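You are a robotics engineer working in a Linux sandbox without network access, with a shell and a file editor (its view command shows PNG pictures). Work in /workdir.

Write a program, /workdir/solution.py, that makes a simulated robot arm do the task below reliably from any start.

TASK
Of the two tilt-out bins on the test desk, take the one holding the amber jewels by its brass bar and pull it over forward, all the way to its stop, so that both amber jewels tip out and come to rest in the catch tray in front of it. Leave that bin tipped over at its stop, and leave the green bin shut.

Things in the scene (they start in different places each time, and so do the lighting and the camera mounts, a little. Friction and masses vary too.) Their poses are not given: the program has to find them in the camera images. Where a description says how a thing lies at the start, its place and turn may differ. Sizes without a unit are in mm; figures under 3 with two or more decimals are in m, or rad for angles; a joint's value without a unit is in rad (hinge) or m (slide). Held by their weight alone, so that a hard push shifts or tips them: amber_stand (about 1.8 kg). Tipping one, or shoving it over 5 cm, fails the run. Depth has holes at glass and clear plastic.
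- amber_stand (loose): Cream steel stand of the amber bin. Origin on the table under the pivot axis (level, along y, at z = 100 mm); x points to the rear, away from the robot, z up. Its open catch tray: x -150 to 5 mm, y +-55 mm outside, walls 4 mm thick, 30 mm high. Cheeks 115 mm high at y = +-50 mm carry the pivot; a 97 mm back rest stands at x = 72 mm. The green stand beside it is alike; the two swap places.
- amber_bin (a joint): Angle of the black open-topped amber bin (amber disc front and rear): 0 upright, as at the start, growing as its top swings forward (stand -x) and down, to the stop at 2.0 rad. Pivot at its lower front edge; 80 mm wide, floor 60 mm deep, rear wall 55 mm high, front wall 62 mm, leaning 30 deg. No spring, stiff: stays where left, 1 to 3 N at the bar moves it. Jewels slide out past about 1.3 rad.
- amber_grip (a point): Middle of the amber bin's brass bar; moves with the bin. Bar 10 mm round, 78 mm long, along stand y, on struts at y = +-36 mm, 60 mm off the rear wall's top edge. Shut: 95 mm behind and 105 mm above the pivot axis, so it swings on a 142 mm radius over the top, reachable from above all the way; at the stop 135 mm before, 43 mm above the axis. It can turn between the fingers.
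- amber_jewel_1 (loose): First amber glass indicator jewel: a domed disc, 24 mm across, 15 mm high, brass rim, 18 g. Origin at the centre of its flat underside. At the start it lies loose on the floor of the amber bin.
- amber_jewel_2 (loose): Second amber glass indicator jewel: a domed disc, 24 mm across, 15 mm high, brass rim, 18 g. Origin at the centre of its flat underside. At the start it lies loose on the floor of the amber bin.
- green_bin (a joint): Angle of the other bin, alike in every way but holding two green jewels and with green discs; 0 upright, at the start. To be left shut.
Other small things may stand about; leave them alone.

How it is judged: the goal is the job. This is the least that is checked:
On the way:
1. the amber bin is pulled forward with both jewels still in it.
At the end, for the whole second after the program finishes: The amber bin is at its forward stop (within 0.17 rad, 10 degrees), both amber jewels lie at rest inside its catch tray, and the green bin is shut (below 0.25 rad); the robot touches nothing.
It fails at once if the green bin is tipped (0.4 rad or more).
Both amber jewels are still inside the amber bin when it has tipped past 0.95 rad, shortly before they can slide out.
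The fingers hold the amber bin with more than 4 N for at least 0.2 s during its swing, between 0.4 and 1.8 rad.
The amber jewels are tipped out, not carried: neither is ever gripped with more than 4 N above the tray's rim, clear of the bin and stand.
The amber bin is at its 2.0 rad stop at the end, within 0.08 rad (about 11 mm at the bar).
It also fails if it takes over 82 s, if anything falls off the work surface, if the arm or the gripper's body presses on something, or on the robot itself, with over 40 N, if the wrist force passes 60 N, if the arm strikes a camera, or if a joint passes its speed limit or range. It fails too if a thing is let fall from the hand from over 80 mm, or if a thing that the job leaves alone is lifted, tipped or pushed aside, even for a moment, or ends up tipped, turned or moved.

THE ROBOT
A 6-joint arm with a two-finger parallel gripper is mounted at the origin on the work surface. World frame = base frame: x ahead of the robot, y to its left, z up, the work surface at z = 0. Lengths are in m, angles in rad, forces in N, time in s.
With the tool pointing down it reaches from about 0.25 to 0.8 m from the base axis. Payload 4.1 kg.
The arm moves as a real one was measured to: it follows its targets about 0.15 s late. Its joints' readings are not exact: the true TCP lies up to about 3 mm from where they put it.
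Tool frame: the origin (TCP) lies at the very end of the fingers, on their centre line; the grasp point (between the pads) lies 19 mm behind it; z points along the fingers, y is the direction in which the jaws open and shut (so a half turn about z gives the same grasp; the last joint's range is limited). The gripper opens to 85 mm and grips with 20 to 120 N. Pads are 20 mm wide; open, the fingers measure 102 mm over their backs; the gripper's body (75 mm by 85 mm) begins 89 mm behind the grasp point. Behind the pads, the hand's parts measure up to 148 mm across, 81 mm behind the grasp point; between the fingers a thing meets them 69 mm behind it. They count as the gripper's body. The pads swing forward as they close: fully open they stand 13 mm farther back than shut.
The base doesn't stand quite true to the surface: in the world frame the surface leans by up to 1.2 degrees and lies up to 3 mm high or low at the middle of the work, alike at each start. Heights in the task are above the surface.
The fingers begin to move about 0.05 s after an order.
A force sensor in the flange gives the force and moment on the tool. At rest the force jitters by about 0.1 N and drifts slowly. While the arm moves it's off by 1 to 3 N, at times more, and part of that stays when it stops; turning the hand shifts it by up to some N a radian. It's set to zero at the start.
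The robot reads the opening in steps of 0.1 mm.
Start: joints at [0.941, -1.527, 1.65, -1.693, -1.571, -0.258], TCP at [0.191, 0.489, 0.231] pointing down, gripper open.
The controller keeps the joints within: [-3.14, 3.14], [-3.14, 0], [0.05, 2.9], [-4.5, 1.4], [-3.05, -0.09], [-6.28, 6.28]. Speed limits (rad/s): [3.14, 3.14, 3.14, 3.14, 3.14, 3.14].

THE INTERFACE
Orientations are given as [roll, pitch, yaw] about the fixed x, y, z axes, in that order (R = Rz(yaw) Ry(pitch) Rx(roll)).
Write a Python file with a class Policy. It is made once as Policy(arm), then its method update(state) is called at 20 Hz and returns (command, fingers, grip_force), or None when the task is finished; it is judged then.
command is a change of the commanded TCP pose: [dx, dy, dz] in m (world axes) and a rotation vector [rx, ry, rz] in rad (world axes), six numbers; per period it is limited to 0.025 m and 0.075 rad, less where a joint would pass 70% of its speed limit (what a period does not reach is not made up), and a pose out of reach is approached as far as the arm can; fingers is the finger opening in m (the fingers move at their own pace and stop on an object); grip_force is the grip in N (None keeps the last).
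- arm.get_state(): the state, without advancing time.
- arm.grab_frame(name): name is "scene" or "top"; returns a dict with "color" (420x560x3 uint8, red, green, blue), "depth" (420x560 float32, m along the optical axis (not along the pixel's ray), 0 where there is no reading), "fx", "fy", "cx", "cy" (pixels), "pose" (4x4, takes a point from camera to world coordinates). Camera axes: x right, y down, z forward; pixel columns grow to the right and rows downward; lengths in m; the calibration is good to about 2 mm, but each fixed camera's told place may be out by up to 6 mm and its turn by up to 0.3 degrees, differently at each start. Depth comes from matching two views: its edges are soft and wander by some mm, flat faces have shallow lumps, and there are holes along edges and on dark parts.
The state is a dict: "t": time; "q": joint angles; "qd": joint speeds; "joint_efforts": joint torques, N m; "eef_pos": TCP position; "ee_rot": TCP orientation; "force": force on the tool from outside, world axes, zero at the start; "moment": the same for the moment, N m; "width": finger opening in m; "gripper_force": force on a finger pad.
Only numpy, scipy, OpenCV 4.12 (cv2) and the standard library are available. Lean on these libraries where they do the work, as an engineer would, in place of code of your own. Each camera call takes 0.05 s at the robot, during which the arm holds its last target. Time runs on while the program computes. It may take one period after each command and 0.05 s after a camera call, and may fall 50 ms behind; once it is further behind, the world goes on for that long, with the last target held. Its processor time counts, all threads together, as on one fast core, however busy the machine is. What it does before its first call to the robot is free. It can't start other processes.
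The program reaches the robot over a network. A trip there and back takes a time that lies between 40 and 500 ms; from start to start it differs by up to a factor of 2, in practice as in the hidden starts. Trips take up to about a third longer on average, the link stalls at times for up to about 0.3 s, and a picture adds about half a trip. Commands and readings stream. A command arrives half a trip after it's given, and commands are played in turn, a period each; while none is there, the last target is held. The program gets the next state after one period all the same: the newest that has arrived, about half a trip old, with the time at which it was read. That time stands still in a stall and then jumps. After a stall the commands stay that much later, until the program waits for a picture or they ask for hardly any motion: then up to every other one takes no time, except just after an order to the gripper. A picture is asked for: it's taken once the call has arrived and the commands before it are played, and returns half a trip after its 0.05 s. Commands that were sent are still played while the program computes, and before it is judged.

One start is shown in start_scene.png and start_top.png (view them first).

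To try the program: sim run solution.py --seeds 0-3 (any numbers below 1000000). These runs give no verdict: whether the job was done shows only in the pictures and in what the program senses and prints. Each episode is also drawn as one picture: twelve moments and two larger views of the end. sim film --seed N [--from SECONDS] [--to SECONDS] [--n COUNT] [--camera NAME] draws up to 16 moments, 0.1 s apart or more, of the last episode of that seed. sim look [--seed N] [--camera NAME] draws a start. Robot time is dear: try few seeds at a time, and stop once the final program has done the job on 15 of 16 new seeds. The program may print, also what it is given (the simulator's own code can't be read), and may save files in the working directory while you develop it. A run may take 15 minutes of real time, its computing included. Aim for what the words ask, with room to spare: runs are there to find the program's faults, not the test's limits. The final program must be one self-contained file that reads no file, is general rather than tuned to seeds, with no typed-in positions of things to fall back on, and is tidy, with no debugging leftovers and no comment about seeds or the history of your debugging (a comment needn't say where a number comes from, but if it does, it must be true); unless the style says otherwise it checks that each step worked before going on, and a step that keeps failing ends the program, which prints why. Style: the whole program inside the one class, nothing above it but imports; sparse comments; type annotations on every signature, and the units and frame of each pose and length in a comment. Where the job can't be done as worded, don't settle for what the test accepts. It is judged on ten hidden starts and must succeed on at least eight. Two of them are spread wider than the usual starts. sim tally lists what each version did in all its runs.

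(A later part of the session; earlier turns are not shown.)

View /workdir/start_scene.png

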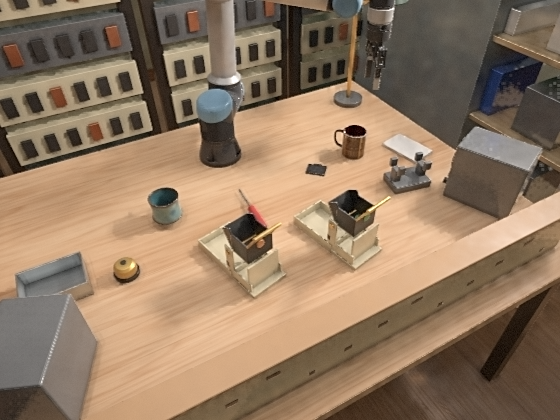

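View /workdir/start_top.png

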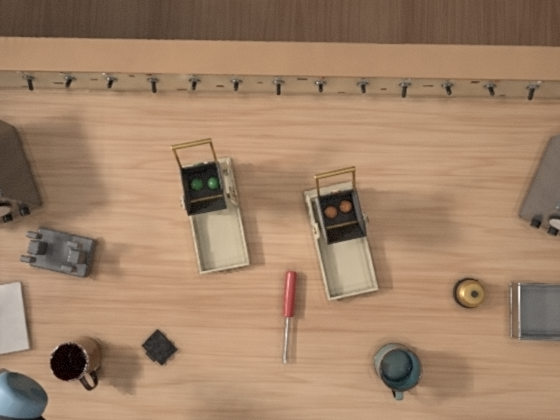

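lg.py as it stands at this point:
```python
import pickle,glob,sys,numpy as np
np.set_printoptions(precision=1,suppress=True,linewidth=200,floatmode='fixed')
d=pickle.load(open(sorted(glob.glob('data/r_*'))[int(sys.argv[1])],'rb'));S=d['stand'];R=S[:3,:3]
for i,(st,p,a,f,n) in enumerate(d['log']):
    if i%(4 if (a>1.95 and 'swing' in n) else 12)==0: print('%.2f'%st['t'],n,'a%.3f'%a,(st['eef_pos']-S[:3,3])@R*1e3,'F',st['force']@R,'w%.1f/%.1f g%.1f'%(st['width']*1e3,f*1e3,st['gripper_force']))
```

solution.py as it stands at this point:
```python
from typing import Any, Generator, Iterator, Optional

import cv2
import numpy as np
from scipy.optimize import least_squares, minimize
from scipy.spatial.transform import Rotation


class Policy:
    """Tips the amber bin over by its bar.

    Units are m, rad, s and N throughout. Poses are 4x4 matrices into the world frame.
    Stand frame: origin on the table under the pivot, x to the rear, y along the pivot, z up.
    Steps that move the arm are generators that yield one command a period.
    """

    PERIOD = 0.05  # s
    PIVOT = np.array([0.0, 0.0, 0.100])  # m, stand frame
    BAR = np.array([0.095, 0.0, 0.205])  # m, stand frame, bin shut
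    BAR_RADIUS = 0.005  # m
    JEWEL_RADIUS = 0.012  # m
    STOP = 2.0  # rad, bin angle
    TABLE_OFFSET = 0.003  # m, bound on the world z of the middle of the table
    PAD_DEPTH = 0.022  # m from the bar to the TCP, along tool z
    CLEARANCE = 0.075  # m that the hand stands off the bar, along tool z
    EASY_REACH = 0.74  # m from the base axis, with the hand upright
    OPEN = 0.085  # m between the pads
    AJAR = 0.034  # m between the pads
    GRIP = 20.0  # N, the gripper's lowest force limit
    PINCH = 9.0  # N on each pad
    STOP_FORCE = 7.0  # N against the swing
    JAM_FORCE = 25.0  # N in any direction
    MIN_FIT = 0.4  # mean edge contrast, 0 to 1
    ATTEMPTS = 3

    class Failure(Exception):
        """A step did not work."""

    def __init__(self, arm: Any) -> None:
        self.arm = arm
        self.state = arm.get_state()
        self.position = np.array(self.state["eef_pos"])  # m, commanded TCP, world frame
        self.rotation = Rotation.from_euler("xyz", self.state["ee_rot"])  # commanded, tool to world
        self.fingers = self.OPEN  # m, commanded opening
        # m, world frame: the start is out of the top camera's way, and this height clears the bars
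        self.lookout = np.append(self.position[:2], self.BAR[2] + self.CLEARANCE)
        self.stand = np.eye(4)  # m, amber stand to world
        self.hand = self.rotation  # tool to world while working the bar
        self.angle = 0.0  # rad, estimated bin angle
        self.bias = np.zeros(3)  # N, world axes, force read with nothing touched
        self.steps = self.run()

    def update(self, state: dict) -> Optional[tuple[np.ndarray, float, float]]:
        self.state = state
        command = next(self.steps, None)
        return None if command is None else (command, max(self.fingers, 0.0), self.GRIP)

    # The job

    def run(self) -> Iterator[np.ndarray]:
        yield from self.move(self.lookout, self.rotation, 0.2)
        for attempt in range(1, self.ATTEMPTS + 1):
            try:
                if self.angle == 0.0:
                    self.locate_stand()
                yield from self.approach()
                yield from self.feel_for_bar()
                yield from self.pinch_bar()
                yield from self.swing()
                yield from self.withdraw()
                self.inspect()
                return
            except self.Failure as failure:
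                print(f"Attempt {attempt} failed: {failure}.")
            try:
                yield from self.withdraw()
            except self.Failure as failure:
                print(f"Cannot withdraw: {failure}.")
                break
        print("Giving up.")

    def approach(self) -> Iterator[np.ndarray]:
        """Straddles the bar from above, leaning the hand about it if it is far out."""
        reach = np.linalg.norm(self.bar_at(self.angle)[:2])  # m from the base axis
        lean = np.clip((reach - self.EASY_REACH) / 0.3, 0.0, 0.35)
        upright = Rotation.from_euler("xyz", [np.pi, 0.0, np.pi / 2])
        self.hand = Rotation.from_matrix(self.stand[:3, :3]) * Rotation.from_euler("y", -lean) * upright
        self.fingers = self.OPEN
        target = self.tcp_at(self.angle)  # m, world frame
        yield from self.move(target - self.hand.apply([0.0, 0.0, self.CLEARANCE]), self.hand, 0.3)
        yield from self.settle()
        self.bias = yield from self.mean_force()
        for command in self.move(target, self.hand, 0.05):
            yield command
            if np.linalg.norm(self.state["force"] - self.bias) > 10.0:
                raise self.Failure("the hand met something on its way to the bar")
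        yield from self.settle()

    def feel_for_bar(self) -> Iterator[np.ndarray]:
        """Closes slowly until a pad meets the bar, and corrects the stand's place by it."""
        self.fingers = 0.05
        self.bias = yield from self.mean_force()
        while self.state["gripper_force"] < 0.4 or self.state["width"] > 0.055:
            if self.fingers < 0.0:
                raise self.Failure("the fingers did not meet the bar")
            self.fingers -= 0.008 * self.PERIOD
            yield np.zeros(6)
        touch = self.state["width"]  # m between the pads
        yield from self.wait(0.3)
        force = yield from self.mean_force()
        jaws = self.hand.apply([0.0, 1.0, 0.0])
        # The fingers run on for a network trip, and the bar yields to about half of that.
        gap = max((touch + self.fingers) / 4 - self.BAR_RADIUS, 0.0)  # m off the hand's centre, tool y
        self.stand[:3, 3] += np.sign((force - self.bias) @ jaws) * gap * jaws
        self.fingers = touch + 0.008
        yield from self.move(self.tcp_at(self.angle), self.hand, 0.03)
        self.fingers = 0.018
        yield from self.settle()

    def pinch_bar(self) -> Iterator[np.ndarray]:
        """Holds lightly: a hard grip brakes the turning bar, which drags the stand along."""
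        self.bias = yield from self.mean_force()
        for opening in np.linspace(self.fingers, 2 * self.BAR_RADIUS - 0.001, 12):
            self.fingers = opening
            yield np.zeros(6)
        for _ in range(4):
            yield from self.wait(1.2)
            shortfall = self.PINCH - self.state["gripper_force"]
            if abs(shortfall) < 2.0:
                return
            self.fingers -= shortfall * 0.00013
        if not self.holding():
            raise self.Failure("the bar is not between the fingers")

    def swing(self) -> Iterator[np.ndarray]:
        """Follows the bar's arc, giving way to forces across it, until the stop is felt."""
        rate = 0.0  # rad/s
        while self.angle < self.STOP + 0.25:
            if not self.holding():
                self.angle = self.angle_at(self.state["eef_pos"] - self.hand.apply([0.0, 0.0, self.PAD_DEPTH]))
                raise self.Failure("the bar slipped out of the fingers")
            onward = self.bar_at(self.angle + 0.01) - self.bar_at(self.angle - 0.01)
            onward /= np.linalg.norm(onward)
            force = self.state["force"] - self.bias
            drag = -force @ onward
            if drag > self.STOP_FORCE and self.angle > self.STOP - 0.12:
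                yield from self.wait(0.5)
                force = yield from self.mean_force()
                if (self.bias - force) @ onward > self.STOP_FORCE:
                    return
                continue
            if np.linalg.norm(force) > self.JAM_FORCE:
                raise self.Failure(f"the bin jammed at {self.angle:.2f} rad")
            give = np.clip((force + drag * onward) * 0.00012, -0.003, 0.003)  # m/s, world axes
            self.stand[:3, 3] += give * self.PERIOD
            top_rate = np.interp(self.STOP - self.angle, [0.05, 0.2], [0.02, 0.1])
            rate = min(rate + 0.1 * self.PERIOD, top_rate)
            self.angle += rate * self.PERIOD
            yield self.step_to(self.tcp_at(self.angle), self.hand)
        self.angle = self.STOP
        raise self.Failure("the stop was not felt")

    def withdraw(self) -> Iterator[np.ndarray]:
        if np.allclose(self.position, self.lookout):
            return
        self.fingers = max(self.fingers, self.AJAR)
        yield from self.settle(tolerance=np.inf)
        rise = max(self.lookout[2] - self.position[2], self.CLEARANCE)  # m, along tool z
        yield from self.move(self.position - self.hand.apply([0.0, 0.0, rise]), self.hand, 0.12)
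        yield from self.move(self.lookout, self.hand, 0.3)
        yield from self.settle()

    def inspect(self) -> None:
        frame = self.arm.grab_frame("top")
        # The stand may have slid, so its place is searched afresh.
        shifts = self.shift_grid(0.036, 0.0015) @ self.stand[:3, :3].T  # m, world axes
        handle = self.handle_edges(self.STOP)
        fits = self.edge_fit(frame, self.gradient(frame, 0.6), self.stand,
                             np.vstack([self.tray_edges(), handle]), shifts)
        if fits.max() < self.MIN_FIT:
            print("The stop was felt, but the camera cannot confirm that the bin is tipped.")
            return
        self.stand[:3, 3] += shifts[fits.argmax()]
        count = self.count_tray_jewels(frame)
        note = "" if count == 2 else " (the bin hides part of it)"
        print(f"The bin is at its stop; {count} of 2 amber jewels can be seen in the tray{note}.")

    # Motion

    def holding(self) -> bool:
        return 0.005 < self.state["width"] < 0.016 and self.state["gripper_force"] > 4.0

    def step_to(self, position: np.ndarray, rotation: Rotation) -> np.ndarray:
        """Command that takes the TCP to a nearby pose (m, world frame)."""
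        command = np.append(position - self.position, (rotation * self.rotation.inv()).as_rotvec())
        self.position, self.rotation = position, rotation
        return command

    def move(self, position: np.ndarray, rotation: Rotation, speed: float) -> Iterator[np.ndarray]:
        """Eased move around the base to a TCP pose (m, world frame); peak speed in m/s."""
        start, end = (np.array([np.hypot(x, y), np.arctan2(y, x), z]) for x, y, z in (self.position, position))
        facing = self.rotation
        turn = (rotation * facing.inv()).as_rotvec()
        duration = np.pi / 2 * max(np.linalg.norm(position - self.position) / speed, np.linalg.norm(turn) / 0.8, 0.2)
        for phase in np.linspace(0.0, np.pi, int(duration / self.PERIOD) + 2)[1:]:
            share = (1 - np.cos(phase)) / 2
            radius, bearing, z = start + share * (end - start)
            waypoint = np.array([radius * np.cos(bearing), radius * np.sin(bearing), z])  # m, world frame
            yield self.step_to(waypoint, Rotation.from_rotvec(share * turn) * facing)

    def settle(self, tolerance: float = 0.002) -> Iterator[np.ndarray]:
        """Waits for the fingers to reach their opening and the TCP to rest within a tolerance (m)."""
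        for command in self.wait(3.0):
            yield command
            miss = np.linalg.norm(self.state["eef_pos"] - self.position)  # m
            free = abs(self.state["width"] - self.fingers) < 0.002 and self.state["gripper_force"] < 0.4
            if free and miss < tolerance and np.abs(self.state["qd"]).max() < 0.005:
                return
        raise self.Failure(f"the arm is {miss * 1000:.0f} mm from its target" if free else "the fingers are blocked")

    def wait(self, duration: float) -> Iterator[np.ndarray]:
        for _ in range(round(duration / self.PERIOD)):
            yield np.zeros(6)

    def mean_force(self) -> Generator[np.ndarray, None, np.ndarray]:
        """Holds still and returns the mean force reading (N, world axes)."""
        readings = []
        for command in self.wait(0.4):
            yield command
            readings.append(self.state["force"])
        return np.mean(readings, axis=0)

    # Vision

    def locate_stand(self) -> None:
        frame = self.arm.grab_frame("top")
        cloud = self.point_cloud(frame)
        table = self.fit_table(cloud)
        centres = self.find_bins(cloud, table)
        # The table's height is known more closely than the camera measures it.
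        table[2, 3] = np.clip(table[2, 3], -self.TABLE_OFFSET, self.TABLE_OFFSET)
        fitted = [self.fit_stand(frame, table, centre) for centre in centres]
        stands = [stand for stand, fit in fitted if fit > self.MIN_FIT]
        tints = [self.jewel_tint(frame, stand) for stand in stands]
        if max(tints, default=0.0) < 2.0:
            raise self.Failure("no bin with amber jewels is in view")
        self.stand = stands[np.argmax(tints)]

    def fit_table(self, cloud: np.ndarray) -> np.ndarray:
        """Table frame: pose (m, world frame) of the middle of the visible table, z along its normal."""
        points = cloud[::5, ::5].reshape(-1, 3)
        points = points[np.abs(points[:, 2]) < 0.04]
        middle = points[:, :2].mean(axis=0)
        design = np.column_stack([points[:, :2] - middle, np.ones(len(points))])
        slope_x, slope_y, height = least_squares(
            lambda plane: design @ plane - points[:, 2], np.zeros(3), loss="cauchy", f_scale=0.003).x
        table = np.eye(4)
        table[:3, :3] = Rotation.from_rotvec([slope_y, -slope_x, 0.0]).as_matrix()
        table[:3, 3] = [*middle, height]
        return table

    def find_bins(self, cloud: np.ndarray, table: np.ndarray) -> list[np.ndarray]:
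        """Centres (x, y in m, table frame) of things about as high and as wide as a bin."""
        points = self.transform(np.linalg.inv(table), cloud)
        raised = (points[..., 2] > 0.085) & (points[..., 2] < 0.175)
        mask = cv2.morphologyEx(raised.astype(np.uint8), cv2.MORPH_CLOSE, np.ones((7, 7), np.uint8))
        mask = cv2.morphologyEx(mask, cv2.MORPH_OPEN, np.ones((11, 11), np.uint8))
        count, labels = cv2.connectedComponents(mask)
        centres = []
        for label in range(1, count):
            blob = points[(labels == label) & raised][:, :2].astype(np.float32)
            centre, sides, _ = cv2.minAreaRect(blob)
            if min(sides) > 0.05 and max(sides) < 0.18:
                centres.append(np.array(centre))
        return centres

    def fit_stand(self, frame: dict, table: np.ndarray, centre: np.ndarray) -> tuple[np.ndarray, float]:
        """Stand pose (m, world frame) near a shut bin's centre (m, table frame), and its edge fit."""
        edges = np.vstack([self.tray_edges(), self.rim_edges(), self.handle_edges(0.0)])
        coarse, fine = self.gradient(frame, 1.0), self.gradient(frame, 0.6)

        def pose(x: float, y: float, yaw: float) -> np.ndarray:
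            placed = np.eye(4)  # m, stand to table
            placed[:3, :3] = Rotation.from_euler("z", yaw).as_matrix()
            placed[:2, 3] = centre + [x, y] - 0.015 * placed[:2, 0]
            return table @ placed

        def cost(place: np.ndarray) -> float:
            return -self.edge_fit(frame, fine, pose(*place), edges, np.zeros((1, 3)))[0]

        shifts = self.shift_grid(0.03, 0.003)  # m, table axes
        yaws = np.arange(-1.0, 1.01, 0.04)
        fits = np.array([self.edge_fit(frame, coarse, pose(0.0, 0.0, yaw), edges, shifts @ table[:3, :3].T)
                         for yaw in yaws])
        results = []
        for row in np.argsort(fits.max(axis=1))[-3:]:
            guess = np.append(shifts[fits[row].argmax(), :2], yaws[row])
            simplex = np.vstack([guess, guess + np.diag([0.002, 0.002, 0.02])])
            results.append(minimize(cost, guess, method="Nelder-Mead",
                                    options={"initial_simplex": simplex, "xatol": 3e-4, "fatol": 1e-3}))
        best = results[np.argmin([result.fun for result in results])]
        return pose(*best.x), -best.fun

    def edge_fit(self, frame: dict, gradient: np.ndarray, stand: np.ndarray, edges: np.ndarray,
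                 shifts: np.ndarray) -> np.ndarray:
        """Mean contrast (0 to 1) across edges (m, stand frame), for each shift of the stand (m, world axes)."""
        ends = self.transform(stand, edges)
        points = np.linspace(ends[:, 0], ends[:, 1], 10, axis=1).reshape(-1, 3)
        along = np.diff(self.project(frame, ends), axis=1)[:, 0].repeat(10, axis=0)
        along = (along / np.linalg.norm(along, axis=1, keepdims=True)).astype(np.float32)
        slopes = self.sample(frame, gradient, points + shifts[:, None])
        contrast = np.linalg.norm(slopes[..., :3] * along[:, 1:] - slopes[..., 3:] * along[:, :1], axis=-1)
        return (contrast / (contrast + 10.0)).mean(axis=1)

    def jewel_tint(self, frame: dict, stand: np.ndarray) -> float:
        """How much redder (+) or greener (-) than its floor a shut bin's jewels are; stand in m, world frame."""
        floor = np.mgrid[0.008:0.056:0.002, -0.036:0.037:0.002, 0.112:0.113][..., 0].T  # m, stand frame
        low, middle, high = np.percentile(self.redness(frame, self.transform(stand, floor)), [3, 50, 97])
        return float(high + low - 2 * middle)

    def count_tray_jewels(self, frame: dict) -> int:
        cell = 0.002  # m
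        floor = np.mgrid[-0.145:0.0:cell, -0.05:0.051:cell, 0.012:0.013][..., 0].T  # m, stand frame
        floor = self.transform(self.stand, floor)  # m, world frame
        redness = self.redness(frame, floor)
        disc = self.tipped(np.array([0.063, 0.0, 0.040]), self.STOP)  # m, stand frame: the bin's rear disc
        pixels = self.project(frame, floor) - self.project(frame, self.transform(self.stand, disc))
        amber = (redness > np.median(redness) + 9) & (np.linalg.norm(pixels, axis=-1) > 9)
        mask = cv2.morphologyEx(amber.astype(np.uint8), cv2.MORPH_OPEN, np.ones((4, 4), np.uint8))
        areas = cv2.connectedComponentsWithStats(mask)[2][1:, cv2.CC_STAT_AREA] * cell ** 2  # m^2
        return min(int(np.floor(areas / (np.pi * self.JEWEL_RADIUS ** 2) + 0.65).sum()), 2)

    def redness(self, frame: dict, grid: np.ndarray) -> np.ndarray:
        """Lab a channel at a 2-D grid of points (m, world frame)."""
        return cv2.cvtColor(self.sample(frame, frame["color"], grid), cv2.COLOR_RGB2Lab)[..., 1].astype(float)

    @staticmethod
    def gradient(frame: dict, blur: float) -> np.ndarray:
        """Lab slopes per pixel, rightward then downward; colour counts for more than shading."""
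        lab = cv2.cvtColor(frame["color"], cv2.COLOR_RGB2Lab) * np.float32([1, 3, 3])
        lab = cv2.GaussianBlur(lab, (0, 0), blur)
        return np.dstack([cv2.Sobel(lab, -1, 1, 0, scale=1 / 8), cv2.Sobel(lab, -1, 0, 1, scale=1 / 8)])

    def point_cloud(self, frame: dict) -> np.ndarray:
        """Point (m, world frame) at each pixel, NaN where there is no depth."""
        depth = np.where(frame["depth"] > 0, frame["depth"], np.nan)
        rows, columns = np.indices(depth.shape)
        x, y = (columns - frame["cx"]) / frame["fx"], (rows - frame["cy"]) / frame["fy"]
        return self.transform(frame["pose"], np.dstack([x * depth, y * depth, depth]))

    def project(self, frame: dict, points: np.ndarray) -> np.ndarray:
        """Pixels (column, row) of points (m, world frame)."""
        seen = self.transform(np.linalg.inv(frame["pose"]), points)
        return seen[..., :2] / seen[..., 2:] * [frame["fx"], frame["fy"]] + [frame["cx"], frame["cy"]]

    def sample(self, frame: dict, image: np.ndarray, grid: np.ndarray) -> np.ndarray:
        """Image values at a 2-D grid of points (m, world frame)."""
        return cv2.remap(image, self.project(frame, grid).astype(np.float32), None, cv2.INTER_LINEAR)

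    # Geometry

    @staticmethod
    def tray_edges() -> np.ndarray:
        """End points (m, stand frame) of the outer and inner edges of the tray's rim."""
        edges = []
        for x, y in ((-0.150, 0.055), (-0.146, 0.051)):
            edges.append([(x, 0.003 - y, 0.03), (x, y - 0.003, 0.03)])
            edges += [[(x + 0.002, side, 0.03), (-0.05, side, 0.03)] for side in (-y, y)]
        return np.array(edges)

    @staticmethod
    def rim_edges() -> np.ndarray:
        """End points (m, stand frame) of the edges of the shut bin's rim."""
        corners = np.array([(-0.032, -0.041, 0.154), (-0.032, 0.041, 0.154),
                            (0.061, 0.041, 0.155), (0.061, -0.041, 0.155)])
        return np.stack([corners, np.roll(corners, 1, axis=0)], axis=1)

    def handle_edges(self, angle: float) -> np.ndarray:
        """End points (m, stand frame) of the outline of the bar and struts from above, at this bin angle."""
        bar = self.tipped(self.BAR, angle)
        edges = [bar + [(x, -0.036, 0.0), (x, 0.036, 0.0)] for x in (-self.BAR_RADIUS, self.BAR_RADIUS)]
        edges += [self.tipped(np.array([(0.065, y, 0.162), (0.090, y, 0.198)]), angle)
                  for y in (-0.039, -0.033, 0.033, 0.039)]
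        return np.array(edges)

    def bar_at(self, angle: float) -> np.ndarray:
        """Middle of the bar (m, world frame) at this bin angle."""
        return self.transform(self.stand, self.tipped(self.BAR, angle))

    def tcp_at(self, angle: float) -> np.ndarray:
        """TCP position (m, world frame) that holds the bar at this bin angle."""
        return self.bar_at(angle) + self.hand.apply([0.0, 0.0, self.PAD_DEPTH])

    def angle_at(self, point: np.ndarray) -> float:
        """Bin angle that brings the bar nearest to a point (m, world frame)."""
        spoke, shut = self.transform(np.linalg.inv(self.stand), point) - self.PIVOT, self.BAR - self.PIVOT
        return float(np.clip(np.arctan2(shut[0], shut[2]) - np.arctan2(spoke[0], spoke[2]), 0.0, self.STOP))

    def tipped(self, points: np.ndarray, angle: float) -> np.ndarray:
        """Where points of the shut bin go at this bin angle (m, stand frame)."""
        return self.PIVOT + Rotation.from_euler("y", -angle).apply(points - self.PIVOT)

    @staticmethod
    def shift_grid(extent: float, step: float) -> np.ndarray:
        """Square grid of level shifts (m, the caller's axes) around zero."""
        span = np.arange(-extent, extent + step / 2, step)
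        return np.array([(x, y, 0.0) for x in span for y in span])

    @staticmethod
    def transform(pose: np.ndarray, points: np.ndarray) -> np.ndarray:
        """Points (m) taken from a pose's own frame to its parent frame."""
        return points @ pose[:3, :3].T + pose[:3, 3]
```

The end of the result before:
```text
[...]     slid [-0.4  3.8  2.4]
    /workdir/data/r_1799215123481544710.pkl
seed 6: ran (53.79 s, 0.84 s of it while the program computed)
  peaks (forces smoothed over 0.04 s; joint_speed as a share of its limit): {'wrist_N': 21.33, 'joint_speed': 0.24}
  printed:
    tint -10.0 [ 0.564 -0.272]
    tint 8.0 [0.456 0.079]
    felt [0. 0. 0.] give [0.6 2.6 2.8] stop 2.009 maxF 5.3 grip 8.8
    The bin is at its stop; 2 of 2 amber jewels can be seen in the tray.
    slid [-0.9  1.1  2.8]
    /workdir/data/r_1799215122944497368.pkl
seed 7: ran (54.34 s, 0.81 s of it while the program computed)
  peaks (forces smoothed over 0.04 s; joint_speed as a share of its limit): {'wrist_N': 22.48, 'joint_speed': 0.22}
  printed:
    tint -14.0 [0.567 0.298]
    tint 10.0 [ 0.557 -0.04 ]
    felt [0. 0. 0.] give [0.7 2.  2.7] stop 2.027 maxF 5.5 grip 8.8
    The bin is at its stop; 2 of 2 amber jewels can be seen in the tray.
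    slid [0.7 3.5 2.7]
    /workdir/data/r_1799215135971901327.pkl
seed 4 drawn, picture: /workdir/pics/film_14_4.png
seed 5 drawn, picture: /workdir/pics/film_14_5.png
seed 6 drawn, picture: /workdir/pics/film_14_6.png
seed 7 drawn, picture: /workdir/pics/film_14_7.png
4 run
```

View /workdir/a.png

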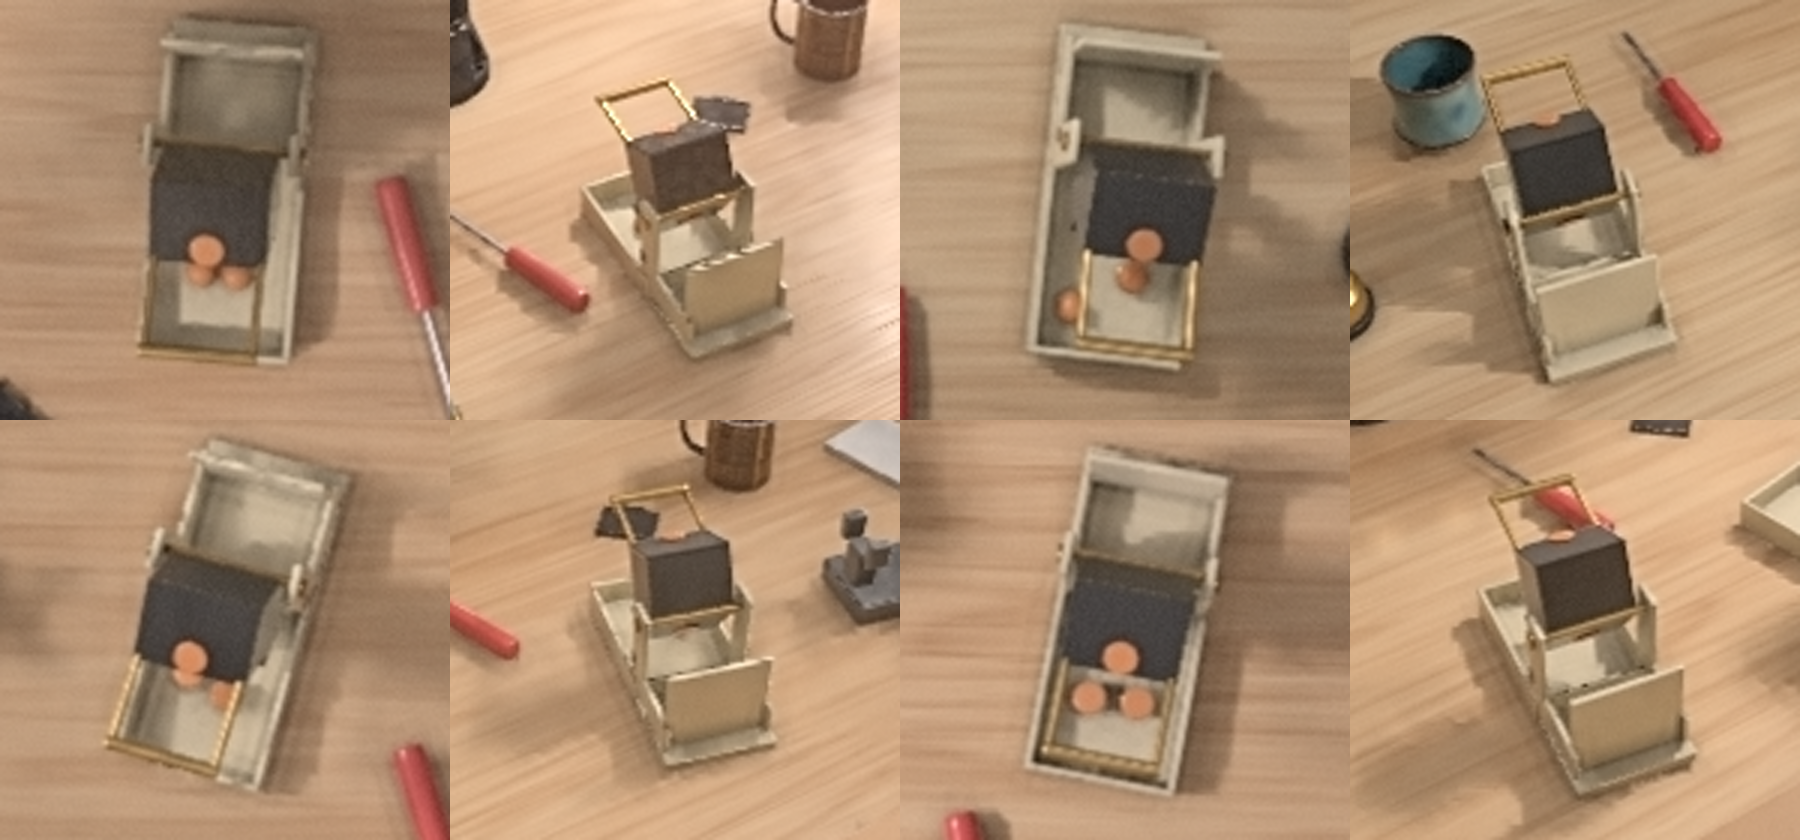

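```bash
cd /workdir; python3 lg.py -3 | grep 'feel\|pinch\|a2.0'|head -50; cat solution.py wrap.txt > dev2.py; cat >> dev2.py <<'E'
_Q=Policy
class Policy(_Q):
    EASY_REACH=0.3
    hit=False
    def update(s,st):
        if s.angle>0.6 and not s.hit: s.hit=True;s.fingers=0.03
        return super().update(st)
E
sim run dev2.py --seeds 1; python3 lg.py -1 | grep -v 'move' | awk 'NR%2'
```

```text
10.32 feel_for_bar/mean_force a0.000 [ 95.4  -3.8 180.6] F [-0.2 -0.9  0.2] w85.0/50.0 g0.0
10.90 feel_for_bar a0.000 [ 95.4  -3.8 180.6] F [-0.3 -0.6  0.1] w49.3/46.0 g0.0
11.51 feel_for_bar a0.000 [ 95.4  -3.8 180.6] F [-0.2 -0.5  0.2] w44.4/41.2 g0.0
12.12 feel_for_bar a0.000 [ 95.4  -3.8 180.6] F [ 0.2 -0.5  0.4] w39.6/36.4 g0.0
12.72 feel_for_bar a0.000 [ 95.4  -3.8 180.6] F [-0.2 -0.5  0.4] w35.0/31.6 g0.0
13.31 feel_for_bar a0.000 [ 95.4  -3.8 180.6] F [-0.0 -0.8  0.2] w30.3/26.8 g0.0
13.89 feel_for_bar a0.000 [ 95.4  -3.8 180.6] F [-0.4 -0.7  0.2] w25.7/22.0 g0.0
14.52 feel_for_bar a0.000 [ 95.4  -3.8 180.6] F [-0.3 -0.4  0.3] w20.6/17.2 g0.0
15.12 feel_for_bar a0.000 [ 95.4  -3.8 180.6] F [-0.4 -0.5  0.0] w15.7/12.4 g0.0
15.70 feel_for_bar/wait a0.000 [ 95.6  -3.8 180.7] F [ 2.7 -1.0  0.4] w11.3/8.8 g1.5
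16.28 feel_for_bar/move a0.000 [ 95.9  -3.9 181.1] F [ 3.7 -0.4  2.8] w9.0/20.1 g12.3
16.87 pinch_bar/mean_force a0.000 [ 95.4  -3.8 180.6] F [-0.7 -1.2  0.6] w20.0/18.0 g0.0
17.52 pinch_bar a0.000 [ 95.6  -3.8 180.6] F [-0.4 -0.8  0.3] w17.9/12.3 g0.0
18.10 pinch_bar/wait a0.000 [ 95.8  -3.8 180.7] F [ 1.6 -0.9  0.3] w9.8/9.0 g1.2
18.71 pinch_bar/wait a0.000 [ 95.8  -3.8 180.8] F [ 1.6 -1.1  0.8] w9.2/9.0 g10.0
42.91 swing/swing a2.001 [-132.8   -3.1  122.6] F [ 0.1 -1.0  1.6] w9.2/9.0 g9.7
43.11 swing/swing a2.005 [-133.0   -3.1  122.0] F [-0.2 -1.1  1.6] w9.2/9.0 g9.7
43.32 swing/swing a2.009 [-133.2   -3.1  121.5] F [-0.0 -1.3  1.6] w9.2/9.0 g9.7
43.51 swing/swing a2.013 [-133.3   -3.1  121.0] F [ 0.0 -0.9  1.8] w9.2/9.0 g9.7
43.71 swing/swing a2.017 [-133.5   -3.1  120.4] F [-0.0 -0.9  1.6] w9.2/9.0 g9.7
43.91 swing/swing a2.021 [-133.6   -3.2  120.0] F [-0.4 -0.4  4.3] w9.2/9.0 g9.9
44.09 swing/swing/wait a2.023 [-133.6   -3.2  119.7] F [-1.5  1.1 10.2] w9.2/9.0 g10.4
44.28 swing/swing/wait a2.023 [-133.6   -3.3  119.5] F [-2.7  2.7 16.3] w9.2/9.0 g10.8
44.48 swing/swing/wait a2.023 [-133.7   -3.3  119.2] F [-4.1  4.1 21.3] w9.2/9.0 g11.2
44.70 swing/swing/mean_force a2.023 [-133.7   -3.4  119.0] F [-4.6  5.7 26.5] w9.2/9.0 g11.7
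44.90 swing/swing/mean_force a2.023 [-133.7   -3.4  118.9] F [-4.2  5.1 25.6] w9.2/9.0 g11.6
45.10 withdraw/settle a2.023 [-133.7   -3.4  118.9] F [-4.3  5.2 25.6] w9.2/34.0 g11.7
45.71 withdraw/move a2.023 [-134.4   -3.0  117.6] F [-0.4 -1.0  0.5] w34.1/34.0 g0.0
46.32 withdraw/move a2.023 [-134.5   -3.0  125.4] F [-0.2 -1.0 -0.2] w34.1/34.0 g0.0
46.88 withdraw/move a2.023 [-134.4   -3.1  171.7] F [-0.1 -0.5 -0.9] w34.1/34.0 g0.0
47.48 withdraw/move a2.023 [-134.4   -3.1  236.4] F [-0.0 -0.6  0.3] w34.1/34.0 g0.0
48.11 withdraw/move a2.023 [-134.4   -3.0  279.9] F [-0.1 -0.4 -0.2] w34.1/34.0 g0.0
48.70 withdraw/move a2.023 [-121.6   17.8  281.9] F [-0.4 -1.6  0.2] w34.1/34.0 g0.0
49.31 withdraw/move a2.023 [-81.1 115.2 280.7] F [-0.6 -1.3 -0.5] w34.1/34.0 g0.0
49.88 withdraw/move a2.023 [-68.0 273.7 278.4] F [-0.3 -1.4  0.1] w34.1/34.0 g0.0
50.52 withdraw/move a2.023 [-137.9  475.0  275.1] F [-0.7 -0.0 -0.7] w34.1/34.0 g0.0
51.10 withdraw/move a2.023 [-258.2  605.0  272.6] F [-1.1 -0.6  0.3] w34.1/34.0 g0.0
51.69 withdraw/settle a2.023 [-356.2  662.7  271.3] F [-0.5 -0.7  0.5] w34.1/34.0 g0.0
seed 1: ran (83.01 s, 0.78 s of it while the program computed)
  peaks (forces smoothed over 0.04 s; joint_speed as a share of its limit): {'wrist_N': 22.13, 'joint_speed': 0.28}
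  printed:
    tint 7.0 [ 0.574 -0.222]
    tint -12.389999999999986 [0.561 0.236]
    Attempt 1 failed: the bar slipped out of the fingers.
    felt [ 3.1 -0.2  2.5] give [-0.5 -0.9  1.8] stop 2.038 maxF 5.0 grip 9.5
    The bin is at its stop; 2 of 2 amber jewels can be seen in the tray.
    slid [-0.4  0.4  4.3]
    /workdir/data/r_1799215242000168310.pkl
seed 1 drawn, picture: /workdir/pics/film_15_1.png
1 run
6.07 approach/settle a0.000 [ 96.7  47.6 251.0] F [1.3 1.3 1.8] w85.0/85.0 g0.0
7.25 approach a0.000 [ 77.2  -0.4 250.5] F [1.1 2.4 1.2] w85.0/85.0 g0.0
8.45 approach a0.000 [ 80.5  -0.5 241.7] F [1.1 2.0 1.1] w85.0/85.0 g0.0
9.67 approach/settle a0.000 [ 98.7  -0.5 191.7] F [1.1 1.7 1.4] w85.0/85.0 g0.0
10.86 feel_for_bar a0.000 [102.9  -0.4 180.1] F [1.1 1.7 1.5] w85.0/48.8 g0.0
12.06 feel_for_bar a0.000 [102.9  -0.4 180.1] F [0.9 1.8 1.7] w43.6/39.2 g0.0
13.26 feel_for_bar a0.000 [102.9  -0.4 180.1] F [0.9 1.8 1.5] w34.5/29.6 g0.0
14.47 feel_for_bar a0.000 [102.9  -0.4 180.1] F [1.0 1.7 1.4] w24.8/20.0 g0.0
15.66 feel_for_bar/mean_force a0.000 [103.4  -0.4 180.5] F [4.8 1.8 3.4] w15.3/13.2 g2.2
17.46 pinch_bar a0.000 [105.5  -0.4 181.0] F [0.5 1.8 1.2] w17.9/18.0 g0.0
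18.67 pinch_bar/wait a0.000 [105.5  -0.4 181.1] F [0.2 1.9 1.2] w9.2/9.0 g9.8
19.83 swing/swing a0.023 [105.5  -0.4 181.0] F [0.7 1.8 0.8] w9.2/9.0 g9.8
21.07 swing/swing a0.138 [ 97.5  -0.4 187.8] F [ 3.0  0.9 -0.1] w9.2/9.0 g9.7
22.26 swing/swing a0.258 [ 84.0  -0.5 197.4] F [4.4 2.1 1.1] w9.2/9.0 g9.7
23.43 swing/swing a0.378 [ 69.5  -0.5 205.5] F [4.4 2.2 2.2] w9.2/9.0 g9.7
24.66 swing/swing a0.498 [ 54.3  -0.6 211.9] F [4.3 2.0 3.0] w9.2/9.0 g9.7
25.77 swing/swing a0.618 [ 39.3  -0.6 216.3] F [4.3 2.2 4.6] w9.2/30.0 g9.7
27.07 withdraw/settle a0.600 [ 21.0  -0.6 218.8] F [1.5 2.1 1.0] w33.9/34.0 g0.0
37.86 approach/settle a0.600 [ 20.8  28.6 287.4] F [1.2 1.6 1.2] w85.0/85.0 g0.0
38.92 approach a0.600 [  4.3  -0.6 288.3] F [1.2 1.9 1.1] w85.0/85.0 g0.0
40.24 approach a0.600 [  8.4  -0.7 277.1] F [1.1 2.3 1.9] w85.0/85.0 g0.0
41.45 approach/settle a0.600 [ 26.5  -0.6 227.3] F [0.3 1.7 2.5] w85.0/85.0 g0.0
42.67 feel_for_bar a0.600 [ 30.0  -0.6 217.8] F [0.7 1.9 1.4] w74.1/48.0 g0.0
43.77 feel_for_bar a0.600 [ 30.0  -0.6 217.8] F [0.7 2.1 1.6] w43.6/38.4 g0.0
45.03 feel_for_bar a0.600 [ 30.0  -0.6 217.8] F [0.7 1.9 1.6] w33.7/28.8 g0.0
46.24 feel_for_bar a0.600 [ 30.0  -0.6 217.8] F [0.7 1.8 1.5] w24.0/19.2 g0.0
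47.48 feel_for_bar a0.600 [ 30.0  -0.6 217.8] F [0.7 1.8 1.7] w14.1/9.6 g0.0
49.26 feel_for_bar/settle a0.600 [ 30.1  -0.6 217.9] F [1.2 1.7 1.5] w20.7/18.0 g0.0
50.46 pinch_bar/wait a0.600 [ 30.2  -0.6 217.9] F [0.8 1.5 1.8] w14.9/9.0 g0.0
51.63 swing/swing a0.603 [ 30.3  -0.6 218.1] F [2.4 1.5 2.4] w9.2/9.0 g9.5
52.86 swing/swing a0.693 [ 26.2  -0.6 218.6] F [3.0 1.0 1.5] w9.2/9.0 g9.5
54.07 swing/swing a0.813 [ 10.1  -0.7 219.9] F [3.2 1.8 5.2] w9.2/9.0 g9.7
55.27 swing/swing a0.933 [ -6.6  -0.8 219.2] F [3.0 1.9 5.2] w9.2/9.0 g9.6
56.46 swing/swing a1.053 [-23.2  -0.8 216.4] F [3.1 0.5 3.3] w9.2/9.0 g9.5
57.66 swing/swing a1.173 [-39.5  -0.9 211.5] F [2.1 0.9 4.6] w9.2/9.0 g9.6
58.88 swing/swing a1.293 [-55.3  -1.0 204.5] F [2.1 0.9 4.0] w9.2/9.0 g9.6
60.07 swing/swing a1.413 [-69.8  -1.0 195.8] F [1.3 1.1 3.4] w9.2/9.0 g9.5
61.26 swing/swing a1.533 [-83.1  -1.1 185.5] F [1.5 0.9 3.5] w9.2/9.0 g9.6
62.47 swing/swing a1.653 [-95.3  -1.2 173.4] F [1.5 0.9 3.2] w9.2/9.0 g9.6
63.67 swing/swing a1.773 [-105.8   -1.3  160.0] F [1.0 0.9 3.5] w9.2/9.0 g9.6
64.85 swing/swing a1.874 [-114.4   -1.4  145.8] F [1.2 1.1 3.7] w9.2/9.0 g9.7
66.08 swing/swing a1.928 [-119.4   -1.5  135.4] F [1.3 0.7 3.1] w9.2/9.0 g9.7
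67.06 swing/swing a1.953 [-121.3   -1.5  130.7] F [0.9 1.2 3.3] w9.2/9.0 g9.7
67.47 swing/swing a1.961 [-121.9   -1.5  129.3] F [1.3 1.2 3.1] w9.2/9.0 g9.7
67.86 swing/swing a1.969 [-122.2   -1.6  128.3] F [1.5 1.0 3.2] w9.2/9.0 g9.7
68.17 swing/swing a1.977 [-122.6   -1.6  127.4] F [1.7 1.7 3.0] w9.2/9.0 g9.7
68.67 swing/swing a1.985 [-123.0   -1.6  126.1] F [1.6 1.3 3.0] w9.2/9.0 g9.8
69.07 swing/swing a1.993 [-123.4   -1.6  125.0] F [1.1 0.9 3.3] w9.2/9.0 g9.8
69.47 swing/swing a2.001 [-123.7   -1.6  124.0] F [1.0 1.2 3.5] w9.2/9.0 g9.8
69.77 swing/swing a2.009 [-124.0   -1.6  123.2] F [1.1 1.6 3.0] w9.2/9.0 g9.8
70.28 swing/swing a2.017 [-124.4   -1.6  121.8] F [1.5 1.2 2.7] w9.2/9.0 g9.8
70.66 swing/swing a2.025 [-124.8   -1.6  120.8] F [1.5 1.5 2.7] w9.2/9.0 g9.8
71.03 swing/swing a2.033 [-125.1   -1.6  119.8] F [1.5 1.5 2.7] w9.2/9.0 g9.8
71.45 swing/swing/wait a2.038 [-125.2   -1.8  119.1] F [-0.9  5.5 12.5] w9.2/9.0 g10.5
71.83 swing/swing/mean_force a2.038 [-125.2   -2.1  118.8] F [-1.7  6.7 20.7] w9.2/9.0 g11.2
72.67 withdraw/settle a2.038 [-125.2   -2.2  118.6] F [-1.0  7.0 23.0] w9.2/34.0 g11.4
```

```bash
cd /workdir; cat > ed.py <<'E'
s=open('solution.py').read()
a=s.index('    def run(');b=s.index('    def approach')
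s=s[:a]+'''    def run(self) -> Iterator[np.ndarray]:
        try:
            yield from self.tip_bin()
            yield from self.clear_view()
            self.inspect()
        except self.Failure as failure:
            print(f"Giving up: {failure}.")

    def tip_bin(self) -> Iterator[np.ndarray]:
        for attempt in range(1, self.ATTEMPTS + 1):
            try:
                if self.angle == 0.0:
                    yield from self.clear_view()
                    self.locate_stand()
                yield from self.approach()
                yield from self.feel_for_bar()
                yield from self.pinch_bar()
                yield from self.swing()
            except self.Failure as failure:
                print(f"Attempt {attempt} failed: {failure}.")
                yield from self.let_go()
            else:
                yield from self.let_go()
                return
        raise self.Failure("every attempt to tip the bin failed")

    def clear_view(self) -> Iterator[np.ndarray]:
        yield from self.move(self.lookout, self.rotation, 0.3)
        yield from self.settle()

'''+s[b:]
a=s.index('    def withdraw');b=s.index('    def inspect')
s=s[:a]+'''    def let_go(self) -> Iterator[np.ndarray]:
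        self.fingers = max(self.fingers, self.AJAR)
        yield from self.settle(tolerance=np.inf)
        along = self.rotation.apply([0.0, 0.0, 1.0])
        rise = max(self.lookout[2] - self.position[2], 0.0)  # m, world z
        yield from self.move(self.position + along * rise / along[2], self.rotation, 0.12)

'''+s[b:]
s=s.replace('''            print("The stop was felt, but the camera cannot confirm that the bin is tipped.")
            return
''','''            raise self.Failure("the stop was felt, but the camera cannot confirm that the bin is tipped")
''')
s=s.replace('''        handle = self.handle_edges(self.STOP)
        fits = self.edge_fit(frame, self.gradient(frame, 0.6), self.stand,
                             np.vstack([self.tray_edges(), handle]), shifts)
''','''        edges = np.vstack([self.tray_edges(), self.handle_edges(self.STOP)])
        fits = self.edge_fit(frame, self.gradient(frame, 0.6), self.stand, edges, shifts)
''')
s=s.replace("OPEN = 0.085","OPEN = 0.075").replace("np.linalg.norm(turn) / 0.8, 0.2)","np.linalg.norm(turn) / 0.8, 0.3)")
open('solution.py','w').write(s)
E
python3 ed.py; cat > ang.py <<'E'
import pickle,glob,numpy as np
from solution import Policy
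p=Policy.__new__(Policy)
for fn in sorted(glob.glob('data/r_*'))[1:]:
    d=pickle.load(open(fn,'rb'));f=dict(d['frames'])['scene'];g=p.gradient(f,.6);sh=p.shift_grid(.024,.001);r=[]
    A=np.arange(1.7,2.2,.01)
    for a in A:
        c=p.tipped(np.array([(0.003,-.041,.098),(0.003,.041,.098),(.062,.041,.098),(.062,-.041,.098)]),a)
        e=np.vstack([p.handle_edges(a),p.handle_edges(a)[:2],np.stack([c,np.roll(c,1,0)],1),p.tray_edges(),[[(.069,-.045,.097),(.069,.045,.097)],[(.075,-.045,.097),(.075,.045,.097)]]])
        r.append(p.edge_fit(f,g,d['stand'],e,sh).max())
    print(round(A[np.argmax(r)],2),np.round(r[::5],2))
E
python3 ang.py
cat > ends.py <<'E'
import sys,glob,cv2,numpy as np,os
T=[]
for s in range(int(sys.argv[1]),int(sys.argv[2])+1):
    im=cv2.imread(max(glob.glob(f'pics/film_*_{s}.png'),key=os.path.getmtime))[725:1105,20:580].copy()
    cv2.putText(im,str(s),(5,20),0,.7,(0,255,255),2);T.append(cv2.resize(im,None,fx=1.15,fy=1.15))
T+=[T[0]*0]*(-len(T)%3)
cv2.imwrite('a.png',np.vstack([np.hstack(T[i:i+3]) for i in range(0,len(T),3)]))
E
sim run solution.py --seeds 100-105; python3 ends.py 100 105
```

View /workdir/a.png

```text
2.01 [0.43 0.45 0.46 0.48 0.51 0.53 0.57 0.54 0.51 0.45 0.42]
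2.02 [0.4  0.41 0.43 0.48 0.51 0.54 0.57 0.56 0.51 0.47 0.44]
2.02 [0.4  0.42 0.43 0.45 0.48 0.5  0.52 0.53 0.52 0.5  0.47]
2.03 [0.4  0.41 0.43 0.46 0.48 0.5  0.5  0.49 0.49 0.47 0.44]
2.03 [0.41 0.42 0.44 0.48 0.51 0.54 0.54 0.54 0.52 0.48 0.47]
2.03 [0.39 0.41 0.44 0.47 0.5  0.52 0.54 0.54 0.51 0.47 0.44]
seed 100: ran (53.25 s, 0.85 s of it while the program computed)
  peaks (forces smoothed over 0.04 s; joint_speed as a share of its limit): {'wrist_N': 22.83, 'joint_speed': 0.18}
  printed:
    The bin is at its stop; 2 of 2 amber jewels can be seen in the tray.
seed 101: ran (57.48 s, 0.88 s of it while the program computed)
  peaks (forces smoothed over 0.04 s; joint_speed as a share of its limit): {'wrist_N': 24.2, 'joint_speed': 0.22}
  printed:
    The bin is at its stop; 2 of 2 amber jewels can be seen in the tray.
seed 102: ran (53.43 s, 0.83 s of it while the program computed)
  peaks (forces smoothed over 0.04 s; joint_speed as a share of its limit): {'wrist_N': 23.98, 'joint_speed': 0.24}
  printed:
    The bin is at its stop; 2 of 2 amber jewels can be seen in the tray.
seed 103: ran (59.2 s, 0.82 s of it while the program computed)
  peaks (forces smoothed over 0.04 s; joint_speed as a share of its limit): {'wrist_N': 28.37, 'joint_speed': 0.24}
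  printed:
    The bin is at its stop; 2 of 2 amber jewels can be seen in the tray.
seed 104: ran (50.81 s, 0.81 s of it while the program computed)
  peaks (forces smoothed over 0.04 s; joint_speed as a share of its limit): {'wrist_N': 22.41, 'joint_speed': 0.19}
  printed:
    The bin is at its stop; 2 of 2 amber jewels can be seen in the tray.
seed 105: ran (51.12 s, 0.77 s of it while the program computed)
  peaks (forces smoothed over 0.04 s; joint_speed as a share of its limit): {'wrist_N': 23.13, 'joint_speed': 0.22}
  printed:
    The bin is at its stop; 2 of 2 amber jewels can be seen in the tray.
seed 100 drawn, picture: /workdir/pics/film_21_100.png
seed 101 drawn, picture: /workdir/pics/film_21_101.png
seed 102 drawn, picture: /workdir/pics/film_21_102.png
seed 103 drawn, picture: /workdir/pics/film_21_103.png
seed 104 drawn, picture: /workdir/pics/film_21_104.png
seed 105 drawn, picture: /workdir/pics/film_21_105.png
6 run
```

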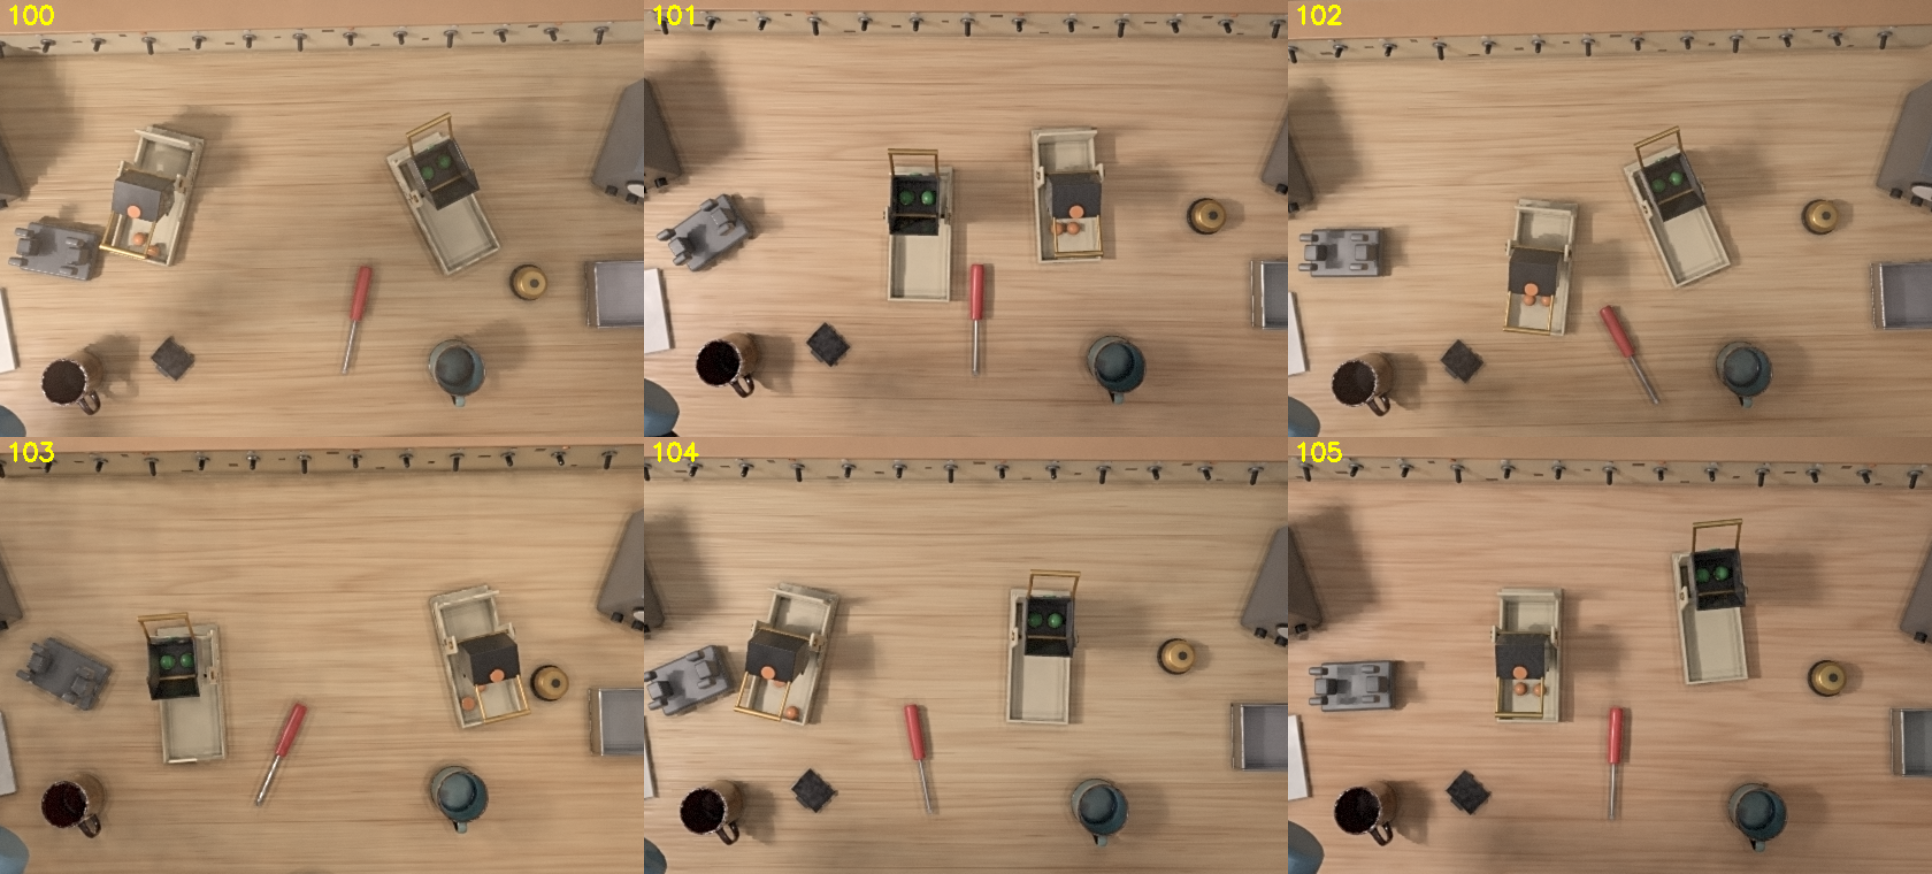

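```bash
cd /workdir; sed -i 's/\[0.063, 0.0, 0.040\]/[0.063, 0.0, 0.147]/; s/axis=-1) > 9)/axis=-1) > 8)/; s/\*\* 2) + 0.65)/** 2) + 0.7)/' solution.py; cat > tc.py <<'E'
import pickle,glob,numpy as np,cv2
import solution
from solution import Policy
M=[];o=cv2.connectedComponentsWithStats
def cc(m):
    r=o(m);print((r[2][1:,4]*4/452).round(2));M.append(cv2.resize(m*200+40,None,fx=3,fy=3,interpolation=0)[...,None].repeat(3,2));return r
cv2.connectedComponentsWithStats=cc
C=[]
class P(Policy):
    def redness(s,f,g): C.append(cv2.resize(s.sample(f,f['color'],g)[...,::-1],None,fx=3,fy=3));return super().redness(f,g)
for fn in sorted(glob.glob('data/r_*')):
    d=pickle.load(open(fn,'rb'));p=P.__new__(P);p.stand=d['stand']
    class A:
        def grab_frame(s,n): return dict(d['frames'])[n]
    p.arm=A();p.inspect()
cv2.imwrite('a.png',np.vstack([np.hstack(C),np.hstack(M)]))
for fn in sorted(glob.glob('data/r_*')):
    d=pickle.load(open(fn,'rb'));S=d['stand'];sh=p.shift_grid(.036,.0015)@S[:3,:3].T
    for f in (d['frames'][0][1],dict(d['frames'])['top']):
        g=p.gradient(f,.6);a=p.edge_fit(f,g,S,np.vstack([p.tray_edges(),p.handle_edges(2.)]),sh)
        print('%.2f %.2f'%(a.max(),p.edge_fit(f,g,S,p.handle_edges(2.),sh)[a.argmax()]),end=' | ')
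    print()
E
python3 tc.py
```

View /workdir/a.png

```text
[0.57 0.18]
The bin is at its stop; 1 of 2 amber jewels can be seen in the tray (the bin hides part of it).
[0.58 0.81]
The bin is at its stop; 2 of 2 amber jewels can be seen in the tray.
[0.43]
The bin is at its stop; 1 of 2 amber jewels can be seen in the tray (the bin hides part of it).
[0.56 0.58]
The bin is at its stop; 2 of 2 amber jewels can be seen in the tray.
[0.53]
The bin is at its stop; 1 of 2 amber jewels can be seen in the tray (the bin hides part of it).
[0.95 0.94]
The bin is at its stop; 2 of 2 amber jewels can be seen in the tray.
[0.21 0.57]
The bin is at its stop; 1 of 2 amber jewels can be seen in the tray (the bin hides part of it).
0.51 0.36 | 0.56 0.54 | 
0.51 0.37 | 0.57 0.54 | 
0.51 0.39 | 0.53 0.52 | 
0.48 0.38 | 0.60 0.64 | 
0.51 0.41 | 0.54 0.58 | 
0.46 0.27 | 0.60 0.59 | 
0.42 0.36 | 0.52 0.53 |
```

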